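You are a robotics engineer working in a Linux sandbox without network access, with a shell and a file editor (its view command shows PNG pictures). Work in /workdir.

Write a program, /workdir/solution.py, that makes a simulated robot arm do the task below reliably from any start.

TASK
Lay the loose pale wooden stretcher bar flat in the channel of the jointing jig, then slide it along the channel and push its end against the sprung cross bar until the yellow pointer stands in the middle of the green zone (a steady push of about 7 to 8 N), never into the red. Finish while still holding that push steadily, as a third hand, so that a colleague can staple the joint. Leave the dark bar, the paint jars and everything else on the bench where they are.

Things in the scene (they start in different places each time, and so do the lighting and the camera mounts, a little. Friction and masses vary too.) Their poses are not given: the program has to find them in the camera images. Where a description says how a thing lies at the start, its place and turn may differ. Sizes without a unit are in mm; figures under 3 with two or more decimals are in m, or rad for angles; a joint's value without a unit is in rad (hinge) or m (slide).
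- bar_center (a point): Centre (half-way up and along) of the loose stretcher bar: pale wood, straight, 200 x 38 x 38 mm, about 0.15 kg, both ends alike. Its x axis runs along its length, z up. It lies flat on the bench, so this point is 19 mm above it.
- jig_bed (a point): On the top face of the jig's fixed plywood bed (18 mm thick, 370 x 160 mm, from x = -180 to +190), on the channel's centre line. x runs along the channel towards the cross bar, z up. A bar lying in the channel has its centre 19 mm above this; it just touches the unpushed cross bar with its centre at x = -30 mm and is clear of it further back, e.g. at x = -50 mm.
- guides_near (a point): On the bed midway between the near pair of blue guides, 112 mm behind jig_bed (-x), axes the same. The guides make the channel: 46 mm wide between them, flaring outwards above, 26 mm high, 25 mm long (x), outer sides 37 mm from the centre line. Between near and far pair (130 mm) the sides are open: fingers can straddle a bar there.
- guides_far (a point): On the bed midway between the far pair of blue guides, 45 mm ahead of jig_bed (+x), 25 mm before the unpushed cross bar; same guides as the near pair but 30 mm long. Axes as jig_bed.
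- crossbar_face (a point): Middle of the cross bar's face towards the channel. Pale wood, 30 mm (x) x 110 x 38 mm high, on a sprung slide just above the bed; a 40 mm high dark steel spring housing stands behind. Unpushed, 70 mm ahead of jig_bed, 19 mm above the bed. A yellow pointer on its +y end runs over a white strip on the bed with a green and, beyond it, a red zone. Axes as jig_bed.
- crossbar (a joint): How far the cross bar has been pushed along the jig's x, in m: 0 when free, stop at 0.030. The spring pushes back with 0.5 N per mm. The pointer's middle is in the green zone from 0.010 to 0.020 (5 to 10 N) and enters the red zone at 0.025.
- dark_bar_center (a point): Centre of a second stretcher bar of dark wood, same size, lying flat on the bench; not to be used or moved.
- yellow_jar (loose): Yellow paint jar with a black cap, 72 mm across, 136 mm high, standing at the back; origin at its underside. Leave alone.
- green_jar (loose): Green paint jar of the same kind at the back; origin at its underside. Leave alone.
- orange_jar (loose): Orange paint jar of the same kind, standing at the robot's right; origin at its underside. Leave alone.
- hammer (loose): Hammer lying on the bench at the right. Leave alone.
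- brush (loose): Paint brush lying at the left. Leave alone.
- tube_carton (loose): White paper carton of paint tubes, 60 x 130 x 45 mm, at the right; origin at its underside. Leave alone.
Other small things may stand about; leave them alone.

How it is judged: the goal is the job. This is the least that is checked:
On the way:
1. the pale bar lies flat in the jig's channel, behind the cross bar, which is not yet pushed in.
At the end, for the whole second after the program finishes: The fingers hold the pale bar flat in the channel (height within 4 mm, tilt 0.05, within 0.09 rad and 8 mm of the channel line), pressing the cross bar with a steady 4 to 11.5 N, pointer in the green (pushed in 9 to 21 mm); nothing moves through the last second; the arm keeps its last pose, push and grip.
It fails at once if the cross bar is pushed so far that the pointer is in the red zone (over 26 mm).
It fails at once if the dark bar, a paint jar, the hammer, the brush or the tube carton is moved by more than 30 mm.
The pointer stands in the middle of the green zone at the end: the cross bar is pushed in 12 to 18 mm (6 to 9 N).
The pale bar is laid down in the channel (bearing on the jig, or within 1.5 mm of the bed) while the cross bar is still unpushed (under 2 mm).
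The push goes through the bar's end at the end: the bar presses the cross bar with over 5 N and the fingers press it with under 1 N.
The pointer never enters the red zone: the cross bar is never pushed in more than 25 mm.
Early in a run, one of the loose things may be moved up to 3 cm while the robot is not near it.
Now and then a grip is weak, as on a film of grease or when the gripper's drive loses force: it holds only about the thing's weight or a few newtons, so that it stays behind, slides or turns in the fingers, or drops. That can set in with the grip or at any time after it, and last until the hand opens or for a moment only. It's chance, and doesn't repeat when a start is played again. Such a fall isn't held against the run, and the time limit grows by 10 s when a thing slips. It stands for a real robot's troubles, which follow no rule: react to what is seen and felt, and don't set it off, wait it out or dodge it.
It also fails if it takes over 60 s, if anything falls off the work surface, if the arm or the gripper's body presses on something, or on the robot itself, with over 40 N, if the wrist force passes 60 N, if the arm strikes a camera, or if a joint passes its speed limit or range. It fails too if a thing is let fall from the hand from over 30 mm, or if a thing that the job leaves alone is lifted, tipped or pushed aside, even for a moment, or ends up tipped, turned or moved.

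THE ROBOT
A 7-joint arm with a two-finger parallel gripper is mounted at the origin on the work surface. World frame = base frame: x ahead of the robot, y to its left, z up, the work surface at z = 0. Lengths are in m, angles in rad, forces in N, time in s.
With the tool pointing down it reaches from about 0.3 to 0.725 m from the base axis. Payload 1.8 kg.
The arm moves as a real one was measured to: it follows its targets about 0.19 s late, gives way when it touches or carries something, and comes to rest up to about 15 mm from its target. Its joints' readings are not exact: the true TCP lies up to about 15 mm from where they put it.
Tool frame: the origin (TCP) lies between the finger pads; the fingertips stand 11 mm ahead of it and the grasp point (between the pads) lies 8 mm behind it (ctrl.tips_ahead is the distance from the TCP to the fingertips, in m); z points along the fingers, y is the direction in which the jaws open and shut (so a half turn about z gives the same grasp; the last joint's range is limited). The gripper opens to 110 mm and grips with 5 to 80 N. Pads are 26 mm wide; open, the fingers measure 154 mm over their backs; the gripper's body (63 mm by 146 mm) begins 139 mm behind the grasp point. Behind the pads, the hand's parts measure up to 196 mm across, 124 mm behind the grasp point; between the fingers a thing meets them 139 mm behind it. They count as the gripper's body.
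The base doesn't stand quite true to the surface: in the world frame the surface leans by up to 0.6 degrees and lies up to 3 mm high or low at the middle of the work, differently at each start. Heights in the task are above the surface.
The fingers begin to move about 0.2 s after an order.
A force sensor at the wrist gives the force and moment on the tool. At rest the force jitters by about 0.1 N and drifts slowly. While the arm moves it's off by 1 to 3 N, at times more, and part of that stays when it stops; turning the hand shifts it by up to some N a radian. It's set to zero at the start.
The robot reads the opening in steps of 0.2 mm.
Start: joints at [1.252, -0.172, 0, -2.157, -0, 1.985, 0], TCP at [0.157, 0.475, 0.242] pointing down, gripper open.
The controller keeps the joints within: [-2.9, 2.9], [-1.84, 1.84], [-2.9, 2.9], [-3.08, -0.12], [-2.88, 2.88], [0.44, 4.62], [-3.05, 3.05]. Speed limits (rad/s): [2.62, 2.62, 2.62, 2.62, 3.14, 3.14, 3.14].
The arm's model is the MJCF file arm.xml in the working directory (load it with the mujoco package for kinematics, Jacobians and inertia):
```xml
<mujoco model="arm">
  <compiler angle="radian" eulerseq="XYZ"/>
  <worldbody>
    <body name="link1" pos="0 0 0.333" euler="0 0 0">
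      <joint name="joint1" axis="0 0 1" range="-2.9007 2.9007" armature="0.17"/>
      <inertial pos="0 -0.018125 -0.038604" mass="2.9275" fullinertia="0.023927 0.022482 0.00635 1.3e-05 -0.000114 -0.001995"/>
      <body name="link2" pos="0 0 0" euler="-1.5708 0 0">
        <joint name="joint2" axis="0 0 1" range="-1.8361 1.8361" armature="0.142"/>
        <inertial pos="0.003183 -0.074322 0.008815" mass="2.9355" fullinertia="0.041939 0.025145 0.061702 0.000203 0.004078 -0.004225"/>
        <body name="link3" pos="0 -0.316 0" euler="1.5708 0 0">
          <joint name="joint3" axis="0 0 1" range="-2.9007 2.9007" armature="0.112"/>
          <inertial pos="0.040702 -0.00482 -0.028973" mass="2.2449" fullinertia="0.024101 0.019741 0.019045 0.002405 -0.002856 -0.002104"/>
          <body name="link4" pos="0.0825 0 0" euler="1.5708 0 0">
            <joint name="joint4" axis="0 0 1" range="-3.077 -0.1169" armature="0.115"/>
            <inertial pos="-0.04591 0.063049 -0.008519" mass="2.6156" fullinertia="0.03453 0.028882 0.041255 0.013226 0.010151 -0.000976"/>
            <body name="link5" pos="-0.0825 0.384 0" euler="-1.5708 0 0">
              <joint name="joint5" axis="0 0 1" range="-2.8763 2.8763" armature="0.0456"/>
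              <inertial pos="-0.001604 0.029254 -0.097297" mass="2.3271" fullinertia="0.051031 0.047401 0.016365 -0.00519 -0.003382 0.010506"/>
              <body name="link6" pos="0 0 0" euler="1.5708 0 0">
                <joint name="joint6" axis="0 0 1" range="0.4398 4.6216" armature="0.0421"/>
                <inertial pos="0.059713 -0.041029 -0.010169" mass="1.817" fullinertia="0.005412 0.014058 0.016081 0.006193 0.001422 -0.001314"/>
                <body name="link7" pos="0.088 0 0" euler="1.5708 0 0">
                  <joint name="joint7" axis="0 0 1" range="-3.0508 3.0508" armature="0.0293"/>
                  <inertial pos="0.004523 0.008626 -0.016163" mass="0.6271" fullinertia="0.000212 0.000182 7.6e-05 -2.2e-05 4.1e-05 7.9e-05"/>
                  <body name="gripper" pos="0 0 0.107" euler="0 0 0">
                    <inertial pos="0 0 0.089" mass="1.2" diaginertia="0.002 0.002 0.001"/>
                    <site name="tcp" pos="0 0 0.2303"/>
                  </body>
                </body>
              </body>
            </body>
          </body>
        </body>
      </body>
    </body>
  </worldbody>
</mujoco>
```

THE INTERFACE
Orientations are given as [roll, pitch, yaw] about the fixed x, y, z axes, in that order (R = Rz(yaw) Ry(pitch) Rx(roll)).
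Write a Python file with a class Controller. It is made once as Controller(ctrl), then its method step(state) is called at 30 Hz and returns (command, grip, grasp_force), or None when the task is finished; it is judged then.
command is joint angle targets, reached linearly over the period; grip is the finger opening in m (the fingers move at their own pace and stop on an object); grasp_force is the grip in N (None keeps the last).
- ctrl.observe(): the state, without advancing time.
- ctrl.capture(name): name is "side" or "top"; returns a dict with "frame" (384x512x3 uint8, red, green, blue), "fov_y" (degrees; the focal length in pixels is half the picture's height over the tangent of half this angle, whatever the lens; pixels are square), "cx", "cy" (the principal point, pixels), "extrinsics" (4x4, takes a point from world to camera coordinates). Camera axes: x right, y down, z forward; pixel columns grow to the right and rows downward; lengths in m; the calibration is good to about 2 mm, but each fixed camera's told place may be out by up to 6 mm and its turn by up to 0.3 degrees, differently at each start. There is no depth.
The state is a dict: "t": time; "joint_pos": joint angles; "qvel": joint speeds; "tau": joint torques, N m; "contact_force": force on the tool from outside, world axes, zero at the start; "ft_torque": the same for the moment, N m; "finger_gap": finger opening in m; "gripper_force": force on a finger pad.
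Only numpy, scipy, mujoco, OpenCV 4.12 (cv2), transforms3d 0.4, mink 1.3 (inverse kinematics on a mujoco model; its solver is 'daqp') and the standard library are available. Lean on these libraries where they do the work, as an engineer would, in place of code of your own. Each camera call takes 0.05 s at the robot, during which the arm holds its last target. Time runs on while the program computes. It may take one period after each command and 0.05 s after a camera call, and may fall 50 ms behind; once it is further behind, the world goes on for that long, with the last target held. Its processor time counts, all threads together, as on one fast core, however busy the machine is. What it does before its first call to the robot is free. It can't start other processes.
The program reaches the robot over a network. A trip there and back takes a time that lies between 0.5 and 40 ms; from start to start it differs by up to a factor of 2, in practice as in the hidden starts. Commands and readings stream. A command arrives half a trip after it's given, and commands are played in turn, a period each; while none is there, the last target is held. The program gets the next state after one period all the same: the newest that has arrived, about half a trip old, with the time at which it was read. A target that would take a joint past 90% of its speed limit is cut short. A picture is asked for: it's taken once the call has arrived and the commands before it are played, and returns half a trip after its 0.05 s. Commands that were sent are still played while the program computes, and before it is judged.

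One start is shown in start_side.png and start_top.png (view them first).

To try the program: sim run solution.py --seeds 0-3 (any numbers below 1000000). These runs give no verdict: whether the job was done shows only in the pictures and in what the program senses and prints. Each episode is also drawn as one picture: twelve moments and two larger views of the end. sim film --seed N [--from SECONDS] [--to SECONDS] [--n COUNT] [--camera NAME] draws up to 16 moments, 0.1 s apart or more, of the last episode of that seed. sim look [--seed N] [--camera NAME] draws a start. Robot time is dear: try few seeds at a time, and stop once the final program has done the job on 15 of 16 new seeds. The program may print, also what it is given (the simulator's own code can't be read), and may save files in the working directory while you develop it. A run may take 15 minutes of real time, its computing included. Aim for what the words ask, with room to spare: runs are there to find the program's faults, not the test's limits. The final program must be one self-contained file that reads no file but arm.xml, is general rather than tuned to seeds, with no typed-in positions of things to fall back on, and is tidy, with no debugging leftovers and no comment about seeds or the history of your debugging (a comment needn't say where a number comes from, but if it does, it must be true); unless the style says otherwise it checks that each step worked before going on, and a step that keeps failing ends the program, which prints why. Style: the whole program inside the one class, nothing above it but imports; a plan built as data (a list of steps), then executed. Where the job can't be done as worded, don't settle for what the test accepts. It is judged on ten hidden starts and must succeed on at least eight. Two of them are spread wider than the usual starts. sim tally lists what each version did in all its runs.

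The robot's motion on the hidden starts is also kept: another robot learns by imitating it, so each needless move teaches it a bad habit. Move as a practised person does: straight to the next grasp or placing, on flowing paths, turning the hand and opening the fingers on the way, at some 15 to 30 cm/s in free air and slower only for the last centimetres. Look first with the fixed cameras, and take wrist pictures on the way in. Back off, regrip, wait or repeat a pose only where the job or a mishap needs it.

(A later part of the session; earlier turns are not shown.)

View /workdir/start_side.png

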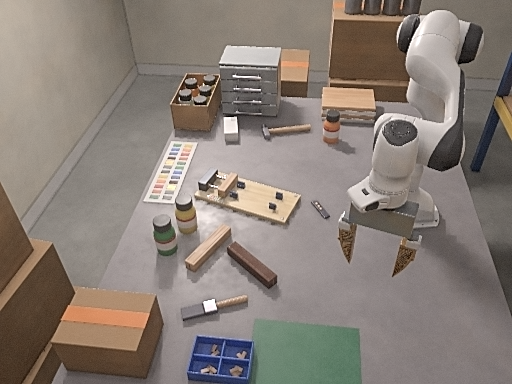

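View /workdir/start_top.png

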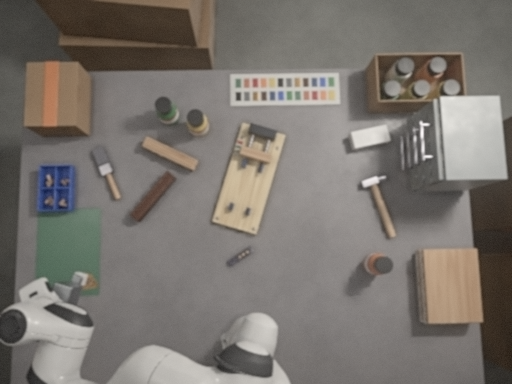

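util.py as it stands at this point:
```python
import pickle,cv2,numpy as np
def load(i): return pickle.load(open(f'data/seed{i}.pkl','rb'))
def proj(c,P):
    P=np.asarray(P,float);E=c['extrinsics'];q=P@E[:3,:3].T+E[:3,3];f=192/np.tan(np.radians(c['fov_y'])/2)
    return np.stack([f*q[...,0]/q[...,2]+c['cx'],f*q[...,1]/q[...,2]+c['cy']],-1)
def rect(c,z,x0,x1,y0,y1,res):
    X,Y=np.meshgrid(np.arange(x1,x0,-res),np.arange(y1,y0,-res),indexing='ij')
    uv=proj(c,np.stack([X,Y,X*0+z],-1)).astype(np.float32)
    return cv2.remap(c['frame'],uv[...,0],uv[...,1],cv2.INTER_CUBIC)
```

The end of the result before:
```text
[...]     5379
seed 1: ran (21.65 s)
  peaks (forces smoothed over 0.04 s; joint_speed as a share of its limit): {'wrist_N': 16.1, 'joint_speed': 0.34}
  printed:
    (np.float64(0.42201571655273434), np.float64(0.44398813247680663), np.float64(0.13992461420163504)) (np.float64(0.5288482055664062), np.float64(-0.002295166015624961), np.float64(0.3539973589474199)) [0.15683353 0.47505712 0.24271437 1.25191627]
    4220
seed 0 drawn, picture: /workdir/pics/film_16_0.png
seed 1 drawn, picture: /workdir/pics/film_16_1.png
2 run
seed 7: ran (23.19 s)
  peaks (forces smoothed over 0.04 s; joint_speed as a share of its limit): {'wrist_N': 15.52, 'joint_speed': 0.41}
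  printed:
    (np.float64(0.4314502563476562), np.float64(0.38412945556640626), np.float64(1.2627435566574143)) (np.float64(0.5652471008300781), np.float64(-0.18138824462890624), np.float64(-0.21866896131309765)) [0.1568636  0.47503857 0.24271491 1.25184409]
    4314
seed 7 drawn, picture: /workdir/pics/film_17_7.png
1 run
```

```bash
cd /workdir; python -c "import matplotlib" ; cat >> util.py <<'E'
import mujoco
_m=mujoco.MjModel.from_xml_path('arm.xml');_d=mujoco.MjData(_m)
def fk(q):
    _d.qpos[:]=q;mujoco.mj_kinematics(_m,_d);return _d.site_xpos[0].copy(),_d.site_xmat[0].reshape(3,3).copy()
E
python - <<'E'
from util import *
np.set_printoptions(precision=1,suppress=True,linewidth=200)
for n in ('side','top'):
  rows=[]
  for k in (5379,4220,4314):
    D=pickle.load(open(f'data/ex_{k}.pkl','rb'));ims=[]
    for d in D['pics']:
        if d['tag'] not in('hover','down','lift','over','over2','push'):continue
        p,R=fk(d['st1']['joint_pos']);g=d['st1']['finger_gap']
        u,v=proj(d[n],p).astype(int);f=np.pad(d[n]['frame'],((60,60),(60,60),(0,0)))
        im=cv2.resize(f[v+10:v+100,u+18:u+102],None,fx=4,fy=4,interpolation=cv2.INTER_CUBIC)
        for s in(-1,1):
            a=(proj(d[n],p+R@[0,s*g/2,.011])-[u-42,v-50]+.5)*4;cv2.circle(im,tuple(a.astype(int)),2,(0,255,0),-1)
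        ims.append(im)
    rows.append(np.hstack(ims))
  cv2.imwrite(f'pics/{n}.png',np.vstack(rows)[:,:,::-1])
D=pickle.load(open(f'data/ex_5379.pkl','rb'))
print([(d['st0']['t'],d['st1']['t'],d['st2']['t']) for d in D['pics']], D['pics'][0]['side'].keys())
for l in D['log'][::5]:
    p,R=fk(l['joint_pos']);print('%.2f'%l['t'],l['p'][:3]*1e3,(p-l['p'][:3])*1e3,(l['joint_pos']-l['q'])*1e3,l['contact_force'],l['ft_torque']*100,'%.1f %.1f'%(l['finger_gap']*1e3,l['gripper_force']))
E
```

View /workdir/pics/side.png

View /workdir/pics/top.png

View /workdir/pics/film_16_0.png

```text
[(0.0, 0.0667, 0.1417), (2.8417, 2.9167, 2.9917), (4.2917, 4.3667, 4.4417), (5.9417, 6.0167, 6.0917), (7.2917, 7.3667, 7.4417), (9.1417, 9.2167, 9.2917), (11.9917, 12.0667, 12.1417), (13.4417, 13.5167, 13.5917), (17.7917, 17.8667, 17.9417), (21.3417, 21.4167, 21.4917)] dict_keys(['frame', 'fov_y', 'cx', 'cy', 'extrinsics'])
0.00 [156.9 475.  242.7] [-0.  0.  0.] [ 0.1 -1.4 -0.1 -1.8  0.   1.9 -0. ] [0. 0. 0.] [-0.3 -0.2 -0.5] 110.4 0.0
0.31 [160.1 473.7 241.6] [-3.3  1.4  1.1] [ 7.2 -1.2 -0.1  1.3  0.  -1.1 -4.7] [ 0.  -0.1 -0. ] [-0.5  1.2  0.4] 110.4 0.0
0.47 [174.3 467.6 236.6] [-16.7   7.2   6.1] [ 36.8  -1.6  -0.4  13.8   0.  -14.  -24.8] [-0.4 -0.  -0.3] [ 2.   5.5 -0.2] 110.0 0.0
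0.64 [203.3 455.3 226.5] [-37.7  15.7  15. ] [ 82.4  -7.5  -0.6  31.4   0.  -39.9 -60.3] [-1.1  1.2  0.5] [ 7.4 11.1 -0.2] 110.0 0.0
0.81 [246.5 437.  211.5] [-59.1  23.1  24.2] [128.1 -27.9  -1.3  34.8   0.  -68.3 -94.8] [-2.   0.2  0.1] [ 5.2 14.2  0.3] 110.0 0.0
0.97 [300.3 414.1 192.8] [-75.3  29.8  31.1] [ 161.2  -64.3   -3.2   12.3    0.   -81.2 -127.8] [-1.9  0.1 -0.1] [ 7.9  8.8 -2.1] 110.0 0.0
1.14 [359.3 389.1 172.2] [-84.1  32.4  34.8] [ 172.5 -109.4   -5.5  -32.1    0.   -79.9 -156.8] [-0.1  0.8  0.2] [5.1 3.8 0.4] 110.0 0.0
1.31 [416.9 364.6 152.1] [-85.7  29.3  34. ] [ 160.4 -151.6   -7.5  -92.2    0.   -58.6 -176.3] [-1.2  0.5 -0.6] [ 2.4 -4.1 -0.2] 110.0 0.0
1.48 [467.1 343.3 134.7] [-81.2  20.6  29.4] [ 130.9 -175.6   -8.6 -145.8    0.   -28.9 -178.9] [ 0.7 -0.4 -0.1] [-4.5 -6.7 -1.2] 110.0 0.0
1.64 [504.9 327.2 121.5] [-67.8  11.9  24.5] [  94.1 -166.7   -9.1 -159.3    0.    -6.7 -159.6] [ 1.5 -0.7  1.3] [ -2.4 -12.3   0.4] 110.0 0.0
1.81 [527.8 317.5 113.5] [-48.    3.1  17.1] [  56.9 -129.2   -9.1 -135.5    0.     4.8 -122.1] [ 1.1 -0.6 -0.9] [ -5.7 -16.1   0.1] 110.0 0.0
1.98 [536.9 313.6 110.4] [-26.9  -4.8   8.1] [ 25.4 -77.9  -9.1 -89.9   0.    7.2 -77.5] [ 1.5 -1.6 -0.4] [ -5.3 -19.8  -1.1] 110.0 0.0
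2.14 [537.9 313.2 110. ] [-10.9  -8.6   1. ] [  6.4 -35.2  -9.1 -48.    0.    7.3 -42.1] [ 1.  -0.6 -0.6] [ -3.3 -17.2  -1.3] 110.0 0.0
2.31 [537.9 313.2 110. ] [-5.  -7.5 -1.5] [  3.1 -17.2  -9.  -28.8   0.    7.3 -26. ] [ 0.6 -0.3 -0.1] [  3.6 -11.3  -0.8] 110.0 0.0
2.48 [537.9 313.2 110. ] [-3.7 -6.5 -1. ] [  3.1 -15.1  -8.7 -24.6   0.    7.3 -21.1] [ 0.5 -0.7 -0.3] [ 1.3 -9.3 -1. ] 110.0 0.0
2.64 [537.9 313.2 110. ] [-3.3 -6.3 -0.5] [  3.1 -15.1  -8.7 -23.6   0.    7.3 -20. ] [ 0.7 -0.8 -0.3] [ 0.4 -8.2 -0.9] 110.0 0.0
2.81 [537.9 313.2 110. ] [-3.2 -6.2 -0.5] [  3.1 -15.1  -8.7 -23.5   0.    7.3 -19.7] [ 0.7 -0.8 -0.2] [ 0.5 -9.2 -0.9] 110.0 0.0
3.12 [537.9 313.2 104.6] [-3.2 -6.3  4.9] [  3.1 -22.   -8.7 -18.8   0.   -4.4 -19.7] [ 0.7 -0.8 -0.3] [ 0.3 -7.8 -1.6] 110.0 0.0
3.29 [537.9 313.2  85.9] [-3.5 -6.4 22.9] [  3.1 -46.2  -8.7  -4.1   0.  -44.4 -19.6] [ 0.7 -0.8  0.3] [ 1.3 -8.7 -1.5] 93.2 0.0
3.46 [537.9 313.2  71.4] [-3.1 -6.2 29.2] [  3.1 -52.2  -8.7   5.3   0.  -63.5 -19.5] [ 0.4 -0.6  1. ] [ 1.6 -4.7 -0.1] 80.5 0.0
3.62 [537.9 313.2  70. ] [-1.4 -5.3 12.8] [  3.1 -22.5  -8.7   4.3   0.  -35.1 -19.5] [ 0.4 -1.1 -1.2] [  1.6 -10.6  -0.4] 80.1 0.0
3.79 [537.9 313.2  70. ] [-1.3 -5.3 -0.1] [  3.1   0.4  -8.7   3.9   0.  -17.  -19.5] [ 0.7 -1.  -0.9] [  2.4 -10.9   0.2] 80.1 0.0
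3.96 [537.9 313.2  70. ] [-1.2 -5.2 -1.6] [  3.1   3.4  -8.7   3.8   0.  -14.1 -19.4] [ 0.6 -0.7 -0.3] [  2.7 -11.9  -0.1] 80.1 0.0
4.12 [537.9 313.2  70. ] [-1.  -5.1 -1.6] [  3.1   3.4  -8.7   3.9   0.  -13.4 -19.4] [ 0.5 -0.7 -0.1] [ 1.7 -9.6 -0.7] 80.1 0.0
4.29 [537.9 313.2  70. ] [-0.9 -5.1 -1.5] [  3.1   3.3  -8.7   3.9   0.  -13.3 -19.4] [ 0.5 -0.7 -0.1] [ 1.8 -8.4 -0.1] 80.1 0.0
4.61 [537.9 313.2  67.6] [-0.9 -5.1  0.9] [  3.1  -0.3  -8.7   5.2   0.  -18.3 -19.4] [ 0.5 -0.7 -0. ] [  2.8 -10.1  -0.7] 80.1 0.0
4.78 [537.9 313.2  59. ] [-0.8 -5.   9.5] [  3.1 -13.4  -8.7   9.8   0.  -35.6 -19.4] [ 0.4 -0.8 -0. ] [  0.8 -10.5  -0.2] 80.1 0.0
4.94 [537.9 313.2  46.4] [-0.1 -4.6 20.6] [  3.1 -30.9  -8.7  14.5   0.  -55.5 -19.3] [ 0.8 -0.6  0.6] [ 0.8 -9.9 -0.9] 80.1 0.0
5.11 [537.9 313.2  34.8] [ 0.1 -4.5 23.1] [  3.1 -36.8  -8.7  12.5   0.  -58.  -19.3] [ 0.1 -0.8 -0. ] [ 1.3 -8.7 -0.8] 80.1 0.0
5.28 [537.9 313.2  28.8] [-0.5 -4.9 15.2] [  3.1 -25.3  -8.7   7.8   0.  -43.3 -19.3] [ 0.6 -1.2 -0.4] [ 1.3 -9.1 -0.6] 80.1 0.0
5.44 [537.9 313.2  28. ] [-0.7 -5.1  4.9] [  3.1  -7.4  -8.7   6.1   0.  -25.8 -19.3] [ 0.6 -0.9 -0.3] [  1.  -10.6  -0.4] 80.1 0.0
5.61 [537.9 313.2  28. ] [-0.6 -5.1  0.7] [  3.1   0.3  -8.7   6.1   0.  -18.9 -19.3] [ 0.6 -0.7 -0.4] [ 1.9 -9.9 -1.1] 80.1 0.0
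5.78 [537.9 313.2  28. ] [-0.4 -4.9  0.7] [  3.1   0.4  -8.7   6.    0.  -17.9 -19.3] [ 0.7 -0.8  0. ] [  2.8 -10.8  -1.1] 80.1 0.0
5.94 [537.9 313.2  28. ] [-0.3 -4.9  0.7] [  3.1   0.4  -8.7   6.    0.  -17.7 -19.3] [ 0.7 -0.8 -0.2] [  0.1 -10.8   0.2] 80.1 0.0
6.26 [537.9 313.2  28. ] [-0.3 -4.9  0.7] [  3.1   0.4  -8.7   6.    0.  -17.7 -19.3] [ 0.7 -0.8 -0.2] [  2.7 -10.3  -0.2] 80.1 0.0
6.42 [537.9 313.2  28. ] [-0.3 -4.9  0.7] [  3.1   0.4  -8.7   6.    0.  -17.7 -19.3] [ 0.6 -0.8 -0.2] [ 3.  -9.9 -0.2] 51.0 0.0
6.59 [537.9 313.2  28. ] [-0.3 -4.8  0.7] [  3.1   0.4  -8.7   6.    0.  -17.4 -19.1] [ 0.5 -1.2  0.8] [-7.8 -0.3 -0.2] 36.2 39.8
6.76 [537.9 313.2  28. ] [-0.2 -4.8  0.7] [  3.1   0.4  -8.7   6.    0.  -17.4 -19.1] [ 0.5 -1.2  1. ] [-10.3  -1.8  -0.2] 36.2 39.8
6.92 [537.9 313.2  28. ] [-0.2 -4.8  0.7] [  3.1   0.4  -8.7   6.    0.  -17.4 -19.1] [ 0.4 -1.1  0.9] [-8.2 -0.1 -0.3] 36.2 39.8
7.09 [537.9 313.2  28. ] [-0.2 -4.8  0.7] [  3.1   0.4  -8.7   6.    0.  -17.4 -19.1] [ 0.4 -1.2  0.9] [-9.5  0.  -0.1] 36.2 39.8
7.26 [537.9 313.2  28. ] [-0.2 -4.8  0.7] [  3.1   0.4  -8.7   6.    0.  -17.4 -19.1] [ 0.4 -1.2  1. ] [-9.  -1.6  0.9] 36.2 39.8
7.58 [537.9 313.2  31.6] [-0.2 -4.8 -2.9] [  3.1   6.6  -8.7   5.1   0.  -10.2 -19.1] [ 0.5 -1.2  1. ] [-9.3 -0.4  1.1] 36.2 39.8
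7.74 [537.9 313.2  49.4] [ -0.2  -4.8 -20.6] [  3.1  36.   -8.7  -1.2   0.   25.4 -19.1] [ 0.6 -1.1  0.2] [-6.3 -6.9 -0.1] 36.2 39.8
7.91 [537.9 313.2  79. ] [  0.6  -4.3 -48.2] [  3.1  78.   -8.6 -17.1   0.   86.5 -19.1] [ 0.4 -0.3 -3. ] [-0.6 -4.7  0.5] 36.2 39.8
8.07 [537.9 313.2 108.6] [  3.1  -2.8 -61.2] [  3.1  93.4  -8.6 -31.8   0.  123.7 -19.1] [ 0.6 -0.1 -3.7] [ 2.1 -9.4 -1.5] 36.2 39.8
8.24 [537.9 313.2 126.4] [  4.9  -1.6 -46.5] [  3.1  68.5  -8.6 -27.8   0.   98.3 -19.1] [ 0.9 -0.6 -1.8] [ 2.  -9.2 -1. ] 36.2 39.8
8.41 [537.9 313.2 130. ] [  5.3  -1.3 -19.3] [  3.1  27.9  -8.6 -14.    0.   49.7 -19.1] [ 0.6 -0.8 -0.5] [ 1.3 -7.4 -2.6] 36.2 39.8
8.57 [537.9 313.2 130. ] [ 4.3 -1.8 -5.6] [  3.1   5.5  -8.6 -10.    0.   26.2 -19.1] [ 0.5 -0.9 -1.2] [-2.1 -4.4 -1.9] 36.2 39.8
8.74 [537.9 313.2 130. ] [ 3.5 -2.3 -5.2] [  3.1   4.2  -8.6 -10.1   0.   22.5 -19.1] [ 0.7 -0.8 -2. ] [-0.1 -7.  -1. ] 36.2 39.8
8.91 [537.9 313.2 130. ] [ 3.3 -2.4 -5.2] [  3.1   4.2  -8.6 -10.    0.   21.8 -19.1] [ 0.7 -0.8 -2.1] [-0.3 -7.6  0.8] 36.2 39.8
9.07 [537.9 313.2 130. ] [ 3.2 -2.4 -5.2] [  3.1   4.2  -8.6 -10.    0.   21.8 -19.1] [ 0.7 -0.8 -2.1] [-0.7 -7.9 -1.9] 36.2 39.8
9.39 [537.9 312.  130. ] [ 3.2 -1.2 -5.2] [  4.7   6.   -8.6  -7.4   0.   20.9 -18.2] [ 0.6 -0.7 -2.1] [ 0.2 -6.5 -1.1] 36.2 39.8
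9.56 [537.8 301.3 130. ] [ 3.4  9.5 -5.2] [19.7 21.6 -8.6 15.3  0.  13.8 -9.9] [ 0.7 -0.7 -2.1] [-1.  -6.3 -1.1] 36.2 39.8
9.72 [537.4 274.3 130. ] [ 4.5 34.4 -5.5] [54.9 58.6 -8.6 68.   0.  -2.7 12. ] [ 0.3  0.  -2.1] [13.1 -4.5 -0.5] 36.2 39.8
9.89 [536.9 229.8 130. ] [ 7.2 63.4 -8.4] [ 99.  107.8  -8.6 130.8   0.  -24.8  51.7] [-0.1  0.8 -2.2] [23.2 -8.7 -0.1] 36.2 39.8
10.06 [536.2 170.7 130. ] [  8.8  86.1 -10.6] [141.2 138.3  -8.6 167.2   0.  -45.9  92.9] [ 0.8  1.7 -2.2] [ 22.1 -12.2  -1.4] 36.2 39.8
10.22 [535.4 102.8 130. ] [11.6 98.9 -9.9] [172.6 136.9  -8.6 163.2   0.  -49.6 119.1] [-0.5  1.1 -1.8] [ 16.2 -18.5  -0.9] 36.2 39.8
10.39 [534.6  33.4 130. ] [ 12.7 100.1  -8.6] [186.2 108.   -8.9 124.5   0.  -40.8 131.4] [ 1.  -0.1 -2.4] [  6.6 -18.5  -1.7] 36.2 39.8
10.56 [533.8 -30.  130. ] [10.5 90.6 -7.5] [177.   66.   -9.6  70.4   0.  -28.5 126.5] [ 1.5 -1.3 -2. ] [ -4.5 -18.3  -1.2] 36.2 39.8
10.72 [533.2 -80.9 130. ] [ 6.4 72.8 -6.7] [146.   28.8 -10.2  23.8   0.  -17.6 105.4] [ 1.4 -2.1 -1.7] [-15.4 -16.3  -0.3] 36.2 39.8
10.89 [ 532.8 -115.   130. ] [ 2.3 49.7 -6.2] [101.7   8.6 -10.3  -1.5   0.  -10.2  75.1] [ 1.5 -2.7 -2.4] [-23.5 -16.5  -1.4] 36.2 39.8
11.06 [ 532.6 -131.7  130. ] [-3.1 25.8 -5.9] [ 55.6  -1.3 -10.3 -14.4   0.   -4.4  44.3] [ 0.9 -2.  -1.8] [-26.2 -11.9   0.1] 36.2 39.8
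11.22 [ 532.6 -135.6  130. ] [-7.4  7.5 -5.8] [ 20.7  -3.8 -10.3 -17.6   0.   -2.1  21.4] [ 0.3 -1.9 -2.1] [-24.3  -9.1  -1. ] 36.2 39.8
11.39 [ 532.6 -135.6  130. ] [-8.4  1.  -5.3] [  8.6  -3.8 -10.3 -16.5   0.   -2.1  13.7] [ 0.3 -1.6 -2.1] [-14.8  -8.5  -1.3] 36.2 39.8
11.56 [ 532.6 -135.6  130. ] [-7.9  1.7 -5.1] [  8.5  -3.8  -8.7 -16.    0.   -2.1  13.7] [ 0.5 -0.9 -2. ] [ -4.7 -12.1  -1.1] 36.2 39.8
11.72 [ 532.6 -135.6  130. ] [-7.8  2.3 -5.1] [  8.5  -3.8  -7.7 -16.    0.   -2.1  13.7] [ 0.6 -0.9 -2. ] [ -5.9 -12.2  -1.2] 36.2 39.8
11.89 [ 532.6 -135.6  130. ] [-7.8  2.3 -5.1] [  8.5  -3.8  -7.7 -16.    0.   -2.1  13.7] [ 0.7 -1.  -2.2] [ -7.2 -12.2   0. ] 36.2 39.8
12.21 [ 532.6 -135.6  128.6] [-7.8  2.3 -3.7] [  8.5  -5.7  -7.7 -14.5   0.   -5.5  13.7] [ 0.6 -0.9 -2. ] [ -6.8 -11.    0.1] 36.2 39.8
12.38 [ 532.6 -135.6  114.1] [-7.8  2.3 10.8] [  8.5 -26.2  -7.7  -0.2   0.  -40.2  13.7] [ 0.5 -0.8 -2.1] [-6.8 -9.9 -1.1] 36.2 39.8
12.54 [ 532.6 -135.6   95.4] [-5.8  1.8 26.6] [  8.5 -48.   -7.7  15.7   0.  -74.6  13.7] [ 0.7 -0.6 -0.8] [-4.2 -8.5 -0.6] 36.2 39.8
12.71 [ 532.6 -135.6   90. ] [-3.3  1.1 17.3] [  8.5 -30.2  -7.7  12.2   0.  -50.8  13.7] [ 0.6 -1.5 -1.5] [ -5.6 -13.4  -1.5] 36.2 39.8
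12.88 [ 532.6 -135.6   90. ] [-4.1  1.3  0.3] [  8.5  -0.2  -7.7   4.4   0.  -19.9  13.7] [ 0.3 -1.  -3. ] [ -7.4 -10.8  -1.2] 36.2 39.8
13.04 [ 532.6 -135.6   90. ] [-4.2  1.3 -5. ] [  8.5  10.4  -7.7   4.2   0.  -12.2  13.7] [ 0.8 -1.2 -2.4] [ -6.4 -13.9  -1.5] 36.2 39.8
13.21 [ 532.6 -135.6   90. ] [-3.8  1.2 -4.9] [  8.5  10.4  -7.7   4.2   0.  -10.9  13.7] [ 0.7 -1.1 -1.9] [ -6.9 -12.4  -1.1] 36.2 39.8
13.38 [ 532.6 -135.6   90. ] [-3.7  1.1 -4.8] [  8.5  10.4  -7.7   4.2   0.  -10.6  13.7] [ 0.7 -1.1 -1.9] [ -6.5 -13.4  -1.6] 36.2 39.8
13.69 [ 532.6 -135.6   88. ] [-3.7  1.1 -2.8] [  8.5   7.1  -7.7   5.7   0.  -15.3  13.7] [ 0.6 -1.  -1.8] [ -7.2 -12.   -1.6] 36.2 39.8
13.86 [ 532.6 -135.6   85.5] [-3.5  1.1 -0.3] [  8.5   3.   -7.7   7.5   0.  -20.7  13.7] [ 0.5 -1.1 -1.9] [ -6.3 -11.9  -1. ] 36.2 39.8
14.03 [ 532.6 -135.6   83. ] [-3.1  1.   2.3] [  8.5  -1.1  -7.7   9.2   0.  -25.3  13.7] [ 0.4 -1.  -1.8] [ -6.2 -10.9  -2.6] 36.2 39.8
14.19 [ 532.6 -135.6   80.5] [-2.8  0.9  3.6] [  8.5  -3.3  -7.7  10.    0.  -27.4  13.7] [ 0.5 -1.  -1.7] [ -6.1 -11.7  -0.6] 36.2 39.8
14.36 [ 532.6 -135.6   78. ] [-2.9  0.9  3.5] [  8.5  -3.3  -7.7   9.7   0.  -27.2  13.7] [ 0.5 -1.1 -2. ] [ -6.2 -10.9  -0.8] 36.2 39.8
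14.53 [ 532.6 -135.6   75.5] [-2.9  0.9  3.2] [  8.5  -2.8  -7.7   9.6   0.  -26.9  13.7] [ 0.6 -1.  -1.8] [ -7.2 -11.6  -0.9] 36.2 39.8
14.69 [ 532.6 -135.6   73. ] [-2.9  0.9  3.1] [  8.5  -2.6  -7.7   9.6   0.  -26.8  13.7] [ 0.6 -1.  -2.2] [ -5.9 -12.1  -0.5] 36.2 39.8
14.86 [ 532.6 -135.6   70.5] [-2.9  0.9  3.2] [  8.5  -2.7  -7.7   9.7   0.  -26.9  13.7] [ 0.5 -1.2 -2.2] [ -5.8 -10.9  -1.7] 36.2 39.8
15.03 [ 532.6 -135.6   68. ] [-2.9  0.9  3.2] [  8.5  -2.9  -7.7   9.6   0.  -27.   13.7] [ 0.5 -1.1 -2.1] [ -6.4 -12.8  -0.8] 36.2 39.8
15.19 [ 532.6 -135.6   65.5] [-2.9  0.9  3.2] [  8.5  -3.   -7.7   9.5   0.  -27.   13.7] [ 0.7 -1.  -1.7] [ -5.7 -12.   -2.2] 36.2 39.8
15.36 [ 532.6 -135.6   63. ] [-2.9  0.9  3.2] [  8.5  -3.1  -7.7   9.5   0.  -27.1  13.7] [ 0.7 -1.3 -2.1] [ -7.1 -12.1  -0.3] 36.2 39.8
15.53 [ 532.6 -135.6   60.5] [-2.9  0.8  3.6] [  8.3  -3.8  -7.7   9.8   0.  -28.4  13.4] [-0.2 -2.6 -0.9] [-54.2  17.4  11.2] 36.2 39.7
15.69 [ 532.6 -135.6   58. ] [-3.1  0.3  4.9] [  7.4  -6.3  -7.7  10.2   0.  -31.3  12.2] [ 0.2 -2.6 -0.8] [-53.5  19.5  11.5] 36.2 39.8
15.86 [ 532.6 -135.6   55.5] [-3.3 -0.3  5.8] [  6.2  -8.3  -7.7  10.    0.  -32.7  10.7] [-0.2 -2.9 -0.3] [-68.2  28.8  15.5] 36.2 39.7
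16.02 [ 532.6 -135.6   53. ] [-3.6 -1.   6.2] [  4.8  -9.4  -7.7   9.8   0.  -33.7   8.9] [-0.4 -3.5  0.3] [-81.7  37.3  17.5] 36.2 39.8
16.19 [ 532.6 -135.6   50.5] [-3.8 -1.8  6.7] [  3.3 -10.6  -7.7   9.8   0.  -34.9   7.1] [-0.3 -3.7  0.3] [-90.7  41.5  18.8] 36.2 39.8
16.36 [ 532.6 -135.6   48. ] [-3.7 -2.1  8.6] [  3.  -14.   -7.7  10.6   0.  -38.7   6.8] [-0.9 -2.5  3. ] [-42.6  61.6  16. ] 36.2 39.8
16.52 [ 532.6 -135.6   45.5] [-3.7 -2.1 10.9] [  3.  -18.7  -7.7  11.1   0.  -43.5   6.8] [-0.9 -2.4  4.1] [-38.3  67.   15.3] 36.2 39.8
16.69 [ 532.6 -135.6   43. ] [-3.5 -2.1 13. ] [  3.  -23.   -7.7  11.2   0.  -46.9   6.8] [-1.2 -2.1  5.2] [-22.8  76.3  14.2] 36.2 39.8
16.86 [ 532.6 -135.6   40.5] [-3.4 -2.1 15.2] [  3.  -27.4  -7.7  11.5   0.  -50.8   6.8] [-1.2 -2.2  6.5] [-15.4  87.9  13.2] 36.2 39.9
17.02 [ 532.6 -135.6   38. ] [-3.3 -2.2 17.4] [  3.  -31.7  -7.7  11.8   0.  -54.7   6.8] [-1.5 -2.4  7.9] [-12.1 100.8  13.6] 36.2 39.9
17.19 [ 532.6 -135.6   35.5] [-3.1 -2.2 19.5] [  3.  -36.1  -7.7  12.1   0.  -58.7   6.8] [-1.6 -2.4  9.3] [ -9.5 113.1  14.9] 36.2 39.9
17.36 [ 532.6 -135.6   34.5] [-3.  -2.3 20.2] [  3.  -37.5  -7.7  11.8   0.  -59.2   6.8] [-2.  -2.6 10.6] [-10.7 128.2  15.2] 36.2 39.9
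17.52 [ 532.6 -135.6   34.5] [-2.9 -2.3 20. ] [  3.  -37.3  -7.7  11.6   0.  -58.4   6.8] [-2.1 -2.7 11.1] [-11.  137.6  16. ] 36.2 39.9
17.69 [ 532.6 -135.6   34.5] [-2.9 -2.3 20. ] [  3.  -37.3  -7.7  11.6   0.  -58.4   6.8] [-2.1 -2.7 11.1] [ -8.4 137.4  15.4] 36.2 39.9
18.01 [ 534.  -136.2   34.5] [-4.3 -1.7 20. ] [  3.4 -40.8  -7.7   6.2   0.  -56.6   7.2] [-2.1 -2.7 11.2] [ -7.7 137.5  16. ] 36.2 39.9
18.18 [ 536.3 -137.1   34.5] [-6.6 -0.7 20. ] [  4.  -46.8  -7.7  -2.9   0.  -53.5   7.8] [-2.1 -2.7 11. ] [ -8.4 137.1  16.9] 36.2 39.9
18.34 [ 538.6 -138.1   34.5] [-8.9  0.2 20. ] [  4.7 -52.7  -7.7 -12.    0.  -50.2   8.5] [-2.3 -2.8 11.4] [ -6.4 143.2  17.7] 36.2 39.9
18.51 [ 540.9 -139.    34.5] [-11.2   1.2  19.9] [  5.3 -58.6  -7.7 -21.2   0.  -46.8   9. ] [-2.4 -2.6 11.6] [ -4.  146.8  17.5] 36.2 39.9
18.68 [ 543.2 -140.    34.5] [-13.3   2.1  19.8] [  5.9 -64.   -7.7 -29.9   0.  -43.5   9.2] [-3.  -2.3 11.9] [  4.7 171.6  18. ] 36.2 39.9
18.84 [ 545.5 -141.    34.5] [-14.9   2.9  19.5] [  6.6 -67.8  -7.7 -36.7   0.  -40.3   9.3] [-4.  -2.1 12.1] [ 10.9 199.5  18.9] 36.2 39.9
19.01 [ 547.8 -141.9   34.5] [-15.3   3.   19.5] [  6.6 -69.5  -7.7 -40.3   0.  -37.    9.4] [-3.6 -2.4 11.7] [ 10.9 194.6  18.8] 36.2 39.9
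19.18 [ 550.1 -142.9   34.5] [-15.1   2.9  19.2] [  6.5 -69.3  -7.7 -41.8   0.  -33.7   9.2] [-3.7 -1.9 12.1] [ 12.1 197.1  18.6] 36.2 39.9
19.34 [ 552.4 -143.8   34.5] [-14.7   2.6  18.9] [  6.3 -68.6  -7.7 -42.7   0.  -30.4   9. ] [-3.8 -2.3 11.4] [ 11.5 200.5  17.8] 36.2 39.9
19.51 [ 554.7 -144.8   34.5] [-14.3   2.4  18.6] [  6.1 -68.   -7.7 -43.6   0.  -27.1   8.8] [-3.3 -2.3 11.8] [  8.3 197.3  18.3] 36.2 39.9
19.68 [ 557.1 -145.8   34.5] [-13.9   2.2  18.3] [  5.9 -67.5  -7.7 -44.8   0.  -23.7   8.6] [-3.6 -2.  11.6] [ 11.4 202.4  19.3] 36.2 39.9
19.84 [ 559.4 -146.7   34.5] [-13.5   2.   18. ] [  5.7 -67.   -7.7 -45.9   0.  -20.3   8.4] [-3.7 -2.5 11.4] [  9.5 206.   18.9] 36.2 39.9
20.01 [ 561.7 -147.7   34.5] [-13.2   1.8  17.6] [  5.5 -66.5  -7.7 -47.    0.  -17.1   8.3] [-3.4 -2.2 11.4] [  8.2 204.8  19. ] 36.2 39.9
20.18 [ 564.  -148.7   34.5] [-13.3   1.8  17.4] [  5.5 -66.2  -7.7 -47.5   0.  -16.1   8.2] [-3.3 -2.4 11.5] [  4.5 204.2  19.2] 36.2 39.9
20.34 [ 565.8 -149.4   34.5] [-12.9   1.6  17.3] [  5.3 -64.8  -7.7 -46.1   0.  -16.3   8.1] [-3.5 -2.6 11.3] [  3.7 204.7  19.5] 36.2 39.9
20.51 [ 565.8 -149.4   34.5] [-10.8   0.6  17.2] [  4.6 -58.8  -7.7 -37.3   0.  -19.2   7.6] [-3.4 -2.5 11.3] [  2.8 207.7  19. ] 36.2 39.9
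20.68 [ 565.8 -149.4   34.5] [-10.4   0.4  17.2] [  4.5 -56.3  -7.7 -33.2   0.  -22.7   7.5] [-3.7 -2.3 11.5] [  5.6 216.6  15.2] 36.2 39.9
20.84 [ 565.8 -149.4   34.5] [-10.4   0.4  17.2] [  4.5 -56.2  -7.7 -32.9   0.  -23.    7.5] [-3.7 -2.3 11.6] [  4.2 215.6  16.6] 36.2 39.9
21.01 [ 565.8 -149.4   34.5] [-10.4   0.4  17.2] [  4.5 -56.2  -7.7 -32.9   0.  -23.    7.5] [-3.8 -2.2 11.5] [  4.3 215.5  15.1] 36.2 39.9
21.18 [ 565.8 -149.4   34.5] [-10.4   0.4  17.2] [  4.5 -56.2  -7.7 -32.9   0.  -23.    7.5] [-3.8 -2.2 11.6] [  5.6 214.9  17.1] 36.2 39.9
Traceback (most recent call last):
  File "<string>", line 1, in <module>
    import matplotlib
ModuleNotFoundError: No module named 'matplotlib'
```

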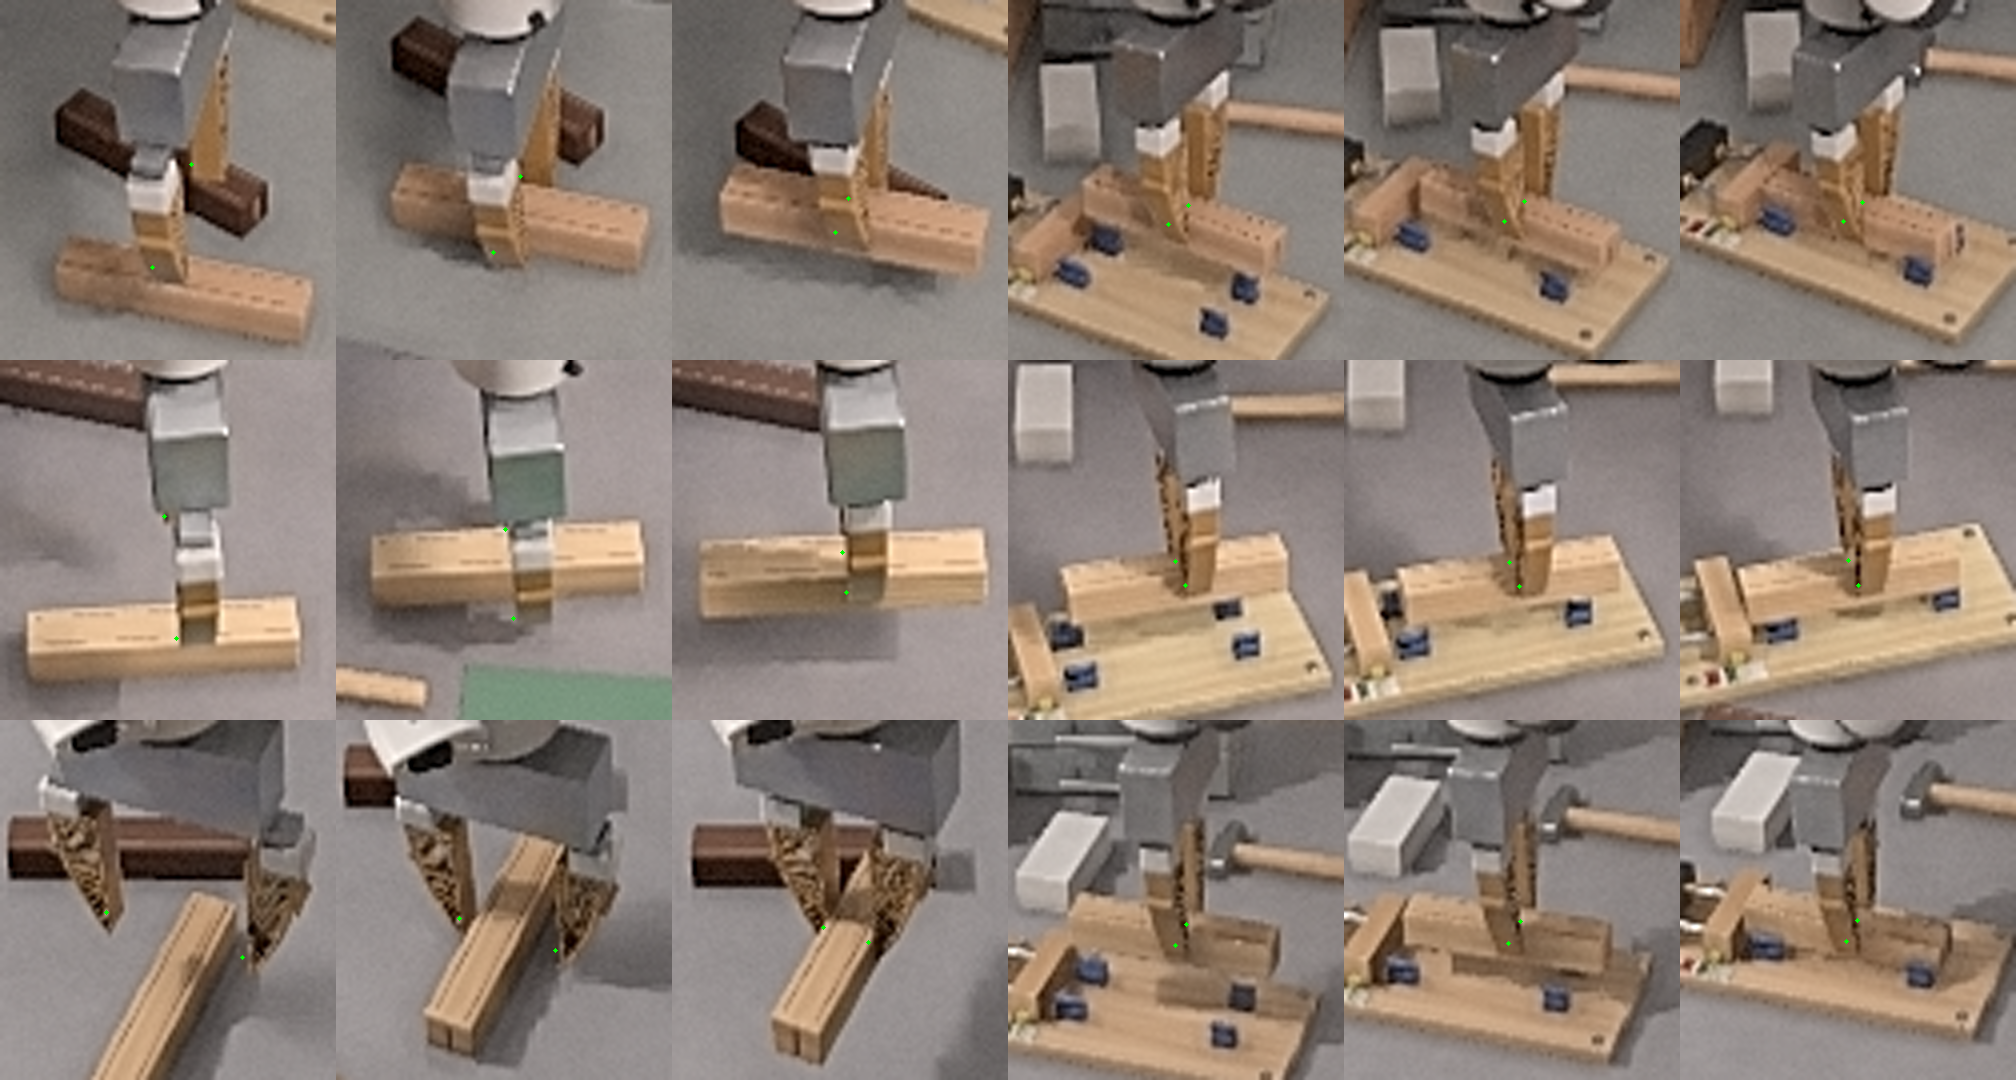

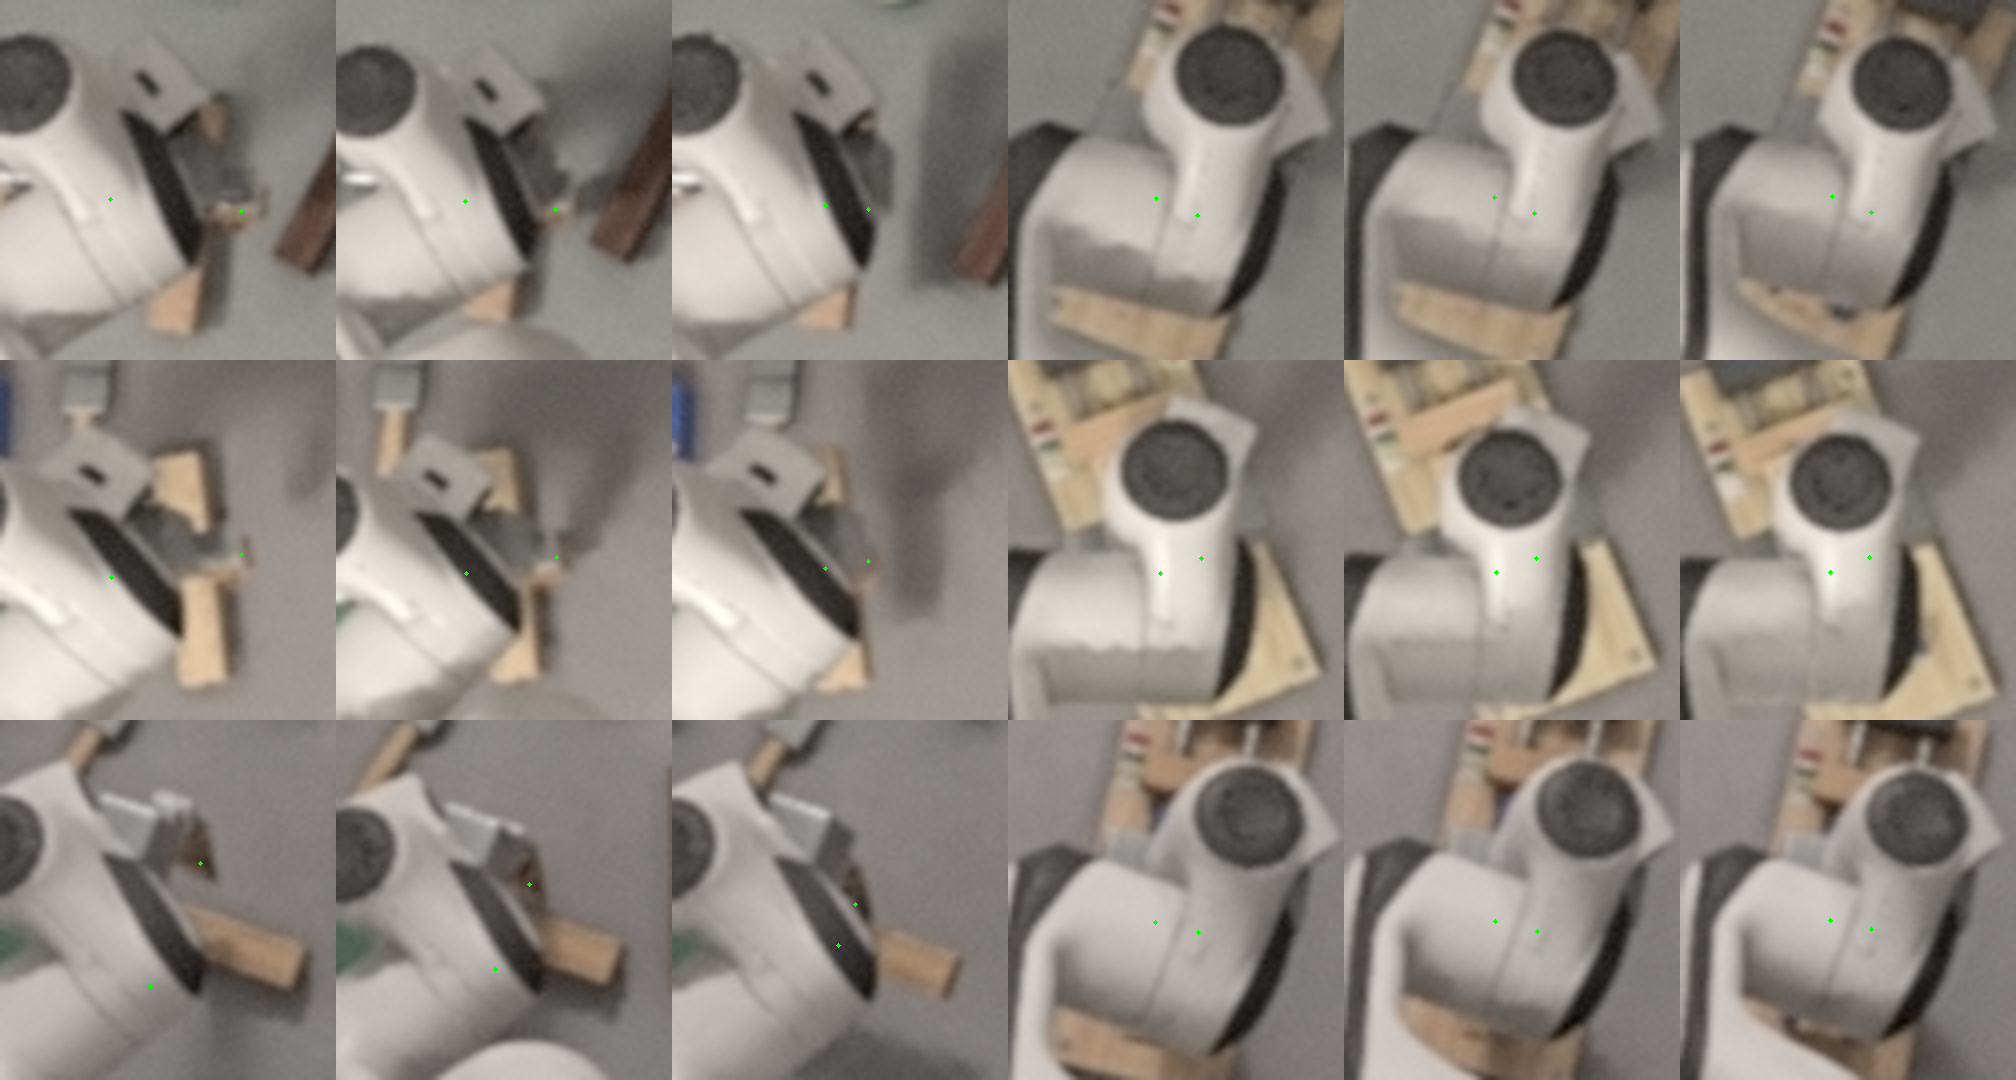

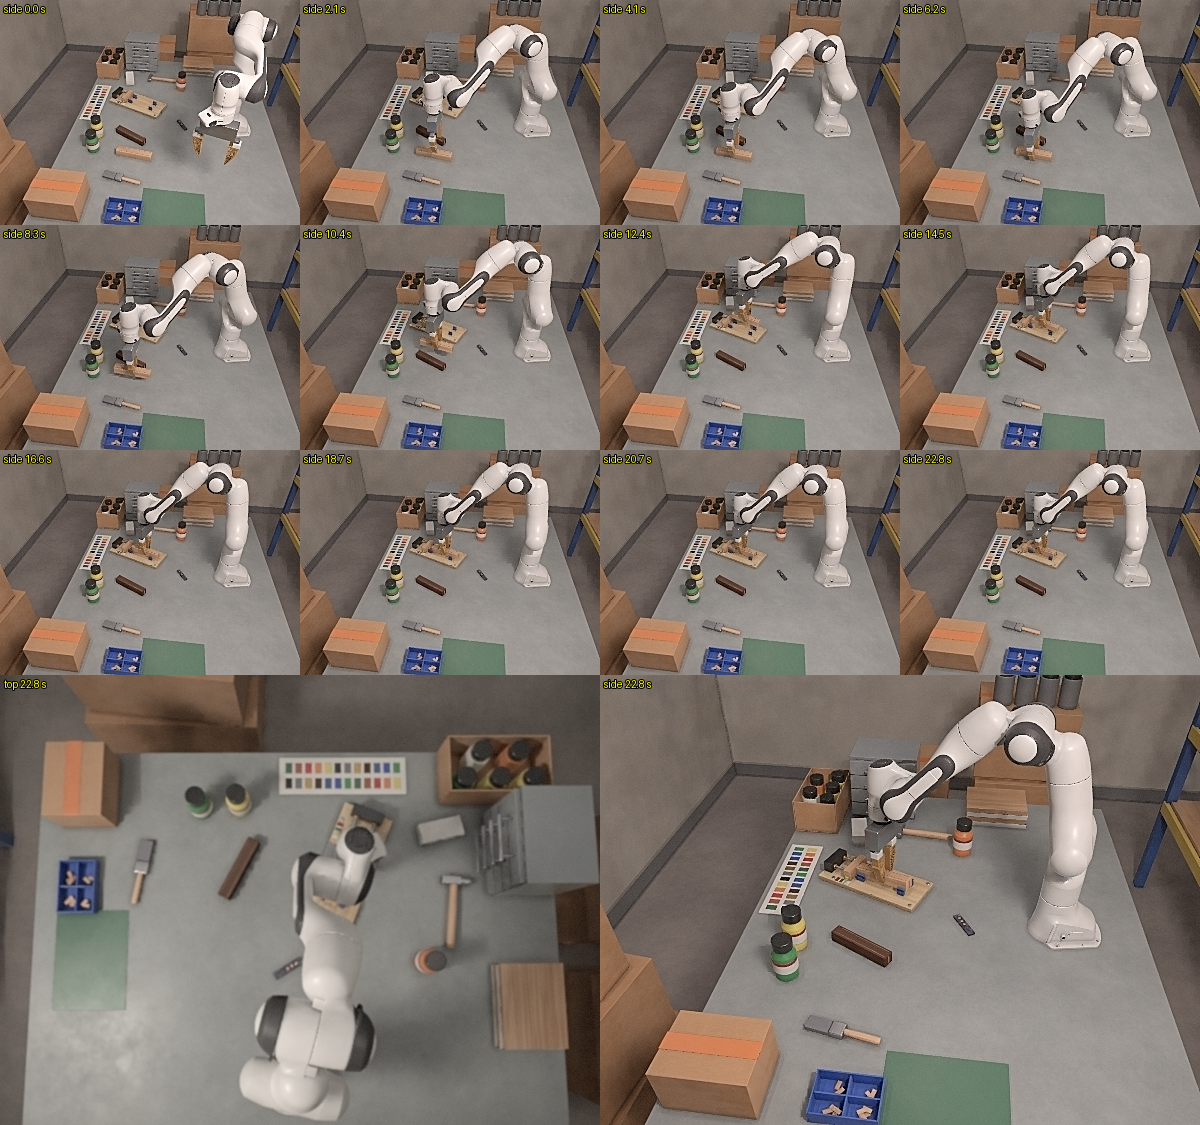

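```bash
cd /workdir; cat > ident.py <<'E'
from util import *
import sys
from scipy.signal import savgol_filter
np.set_printoptions(precision=4,suppress=True,linewidth=200)
for k in (5379,4220,4314):
    D=pickle.load(open(f'data/ex_{k}.pkl','rb'));L=D['log'][2:]
    t=np.array([l['t'] for l in L]);q=np.array([l['joint_pos'] for l in L]);c=np.array([l['q'] for l in L]);v=np.array([l['qvel'] for l in L]);F=np.array([l['contact_force'] for l in L]);M=np.array([l['ft_torque'] for l in L]);tau=np.array([l['tau'] for l in L])
    a=np.gradient(v,t,axis=0); G=[];X=[]
    for i in range(len(L)):
        _d.qpos[:]=q[i];_d.qvel[:]=0;mujoco.mj_forward(_m,_d);G.append(_d.qfrc_bias.copy())
        jp=np.zeros((3,7));jr=jp.copy();mujoco.mj_jacBody(_m,_d,jp,jr,_m.body('gripper').id);X.append(jp.T@F[i]+jr.T@M[i])
    G=np.array(G);X=np.array(X)
    print(k)
    for j in range(7):
        e=np.roll(c[:,j],2)-q[:,j]; s=(abs(v[:,j])>.01); s[:3]=False
        if s.sum()<10: print(j,'-');continue
        A=np.c_[v[:,j],np.sign(v[:,j]),a[:,j],np.ones(len(t)),-X[:,j]]
        w=np.linalg.lstsq(A[s],e[s],rcond=None)[0]
        B=np.c_[e,v[:,j],np.ones(len(t))];u=np.linalg.lstsq(B[3:],(tau-G)[3:,j],rcond=None)[0]
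        print(j,w,np.std(A[s]@w-e[s]).round(4),u)
    for l in L[-200::12]:
        p,R=fk(l['joint_pos']);print('%.2f'%l['t'],(l['p'][:3]*1e3).round(1),((p-l['p'][:3])*1e3).round(1),R[:2,2].round(3),l['contact_force'].round(1),l['ft_torque'].round(2))
E
python ident.py
```

```text
Traceback (most recent call last):
  File "/workdir/ident.py", line 10, in <module>
    _d.qpos[:]=q[i];_d.qvel[:]=0;mujoco.mj_forward(_m,_d);G.append(_d.qfrc_bias.copy())
    ^^
NameError: name '_d' is not defined. Did you mean: 'id'?
```

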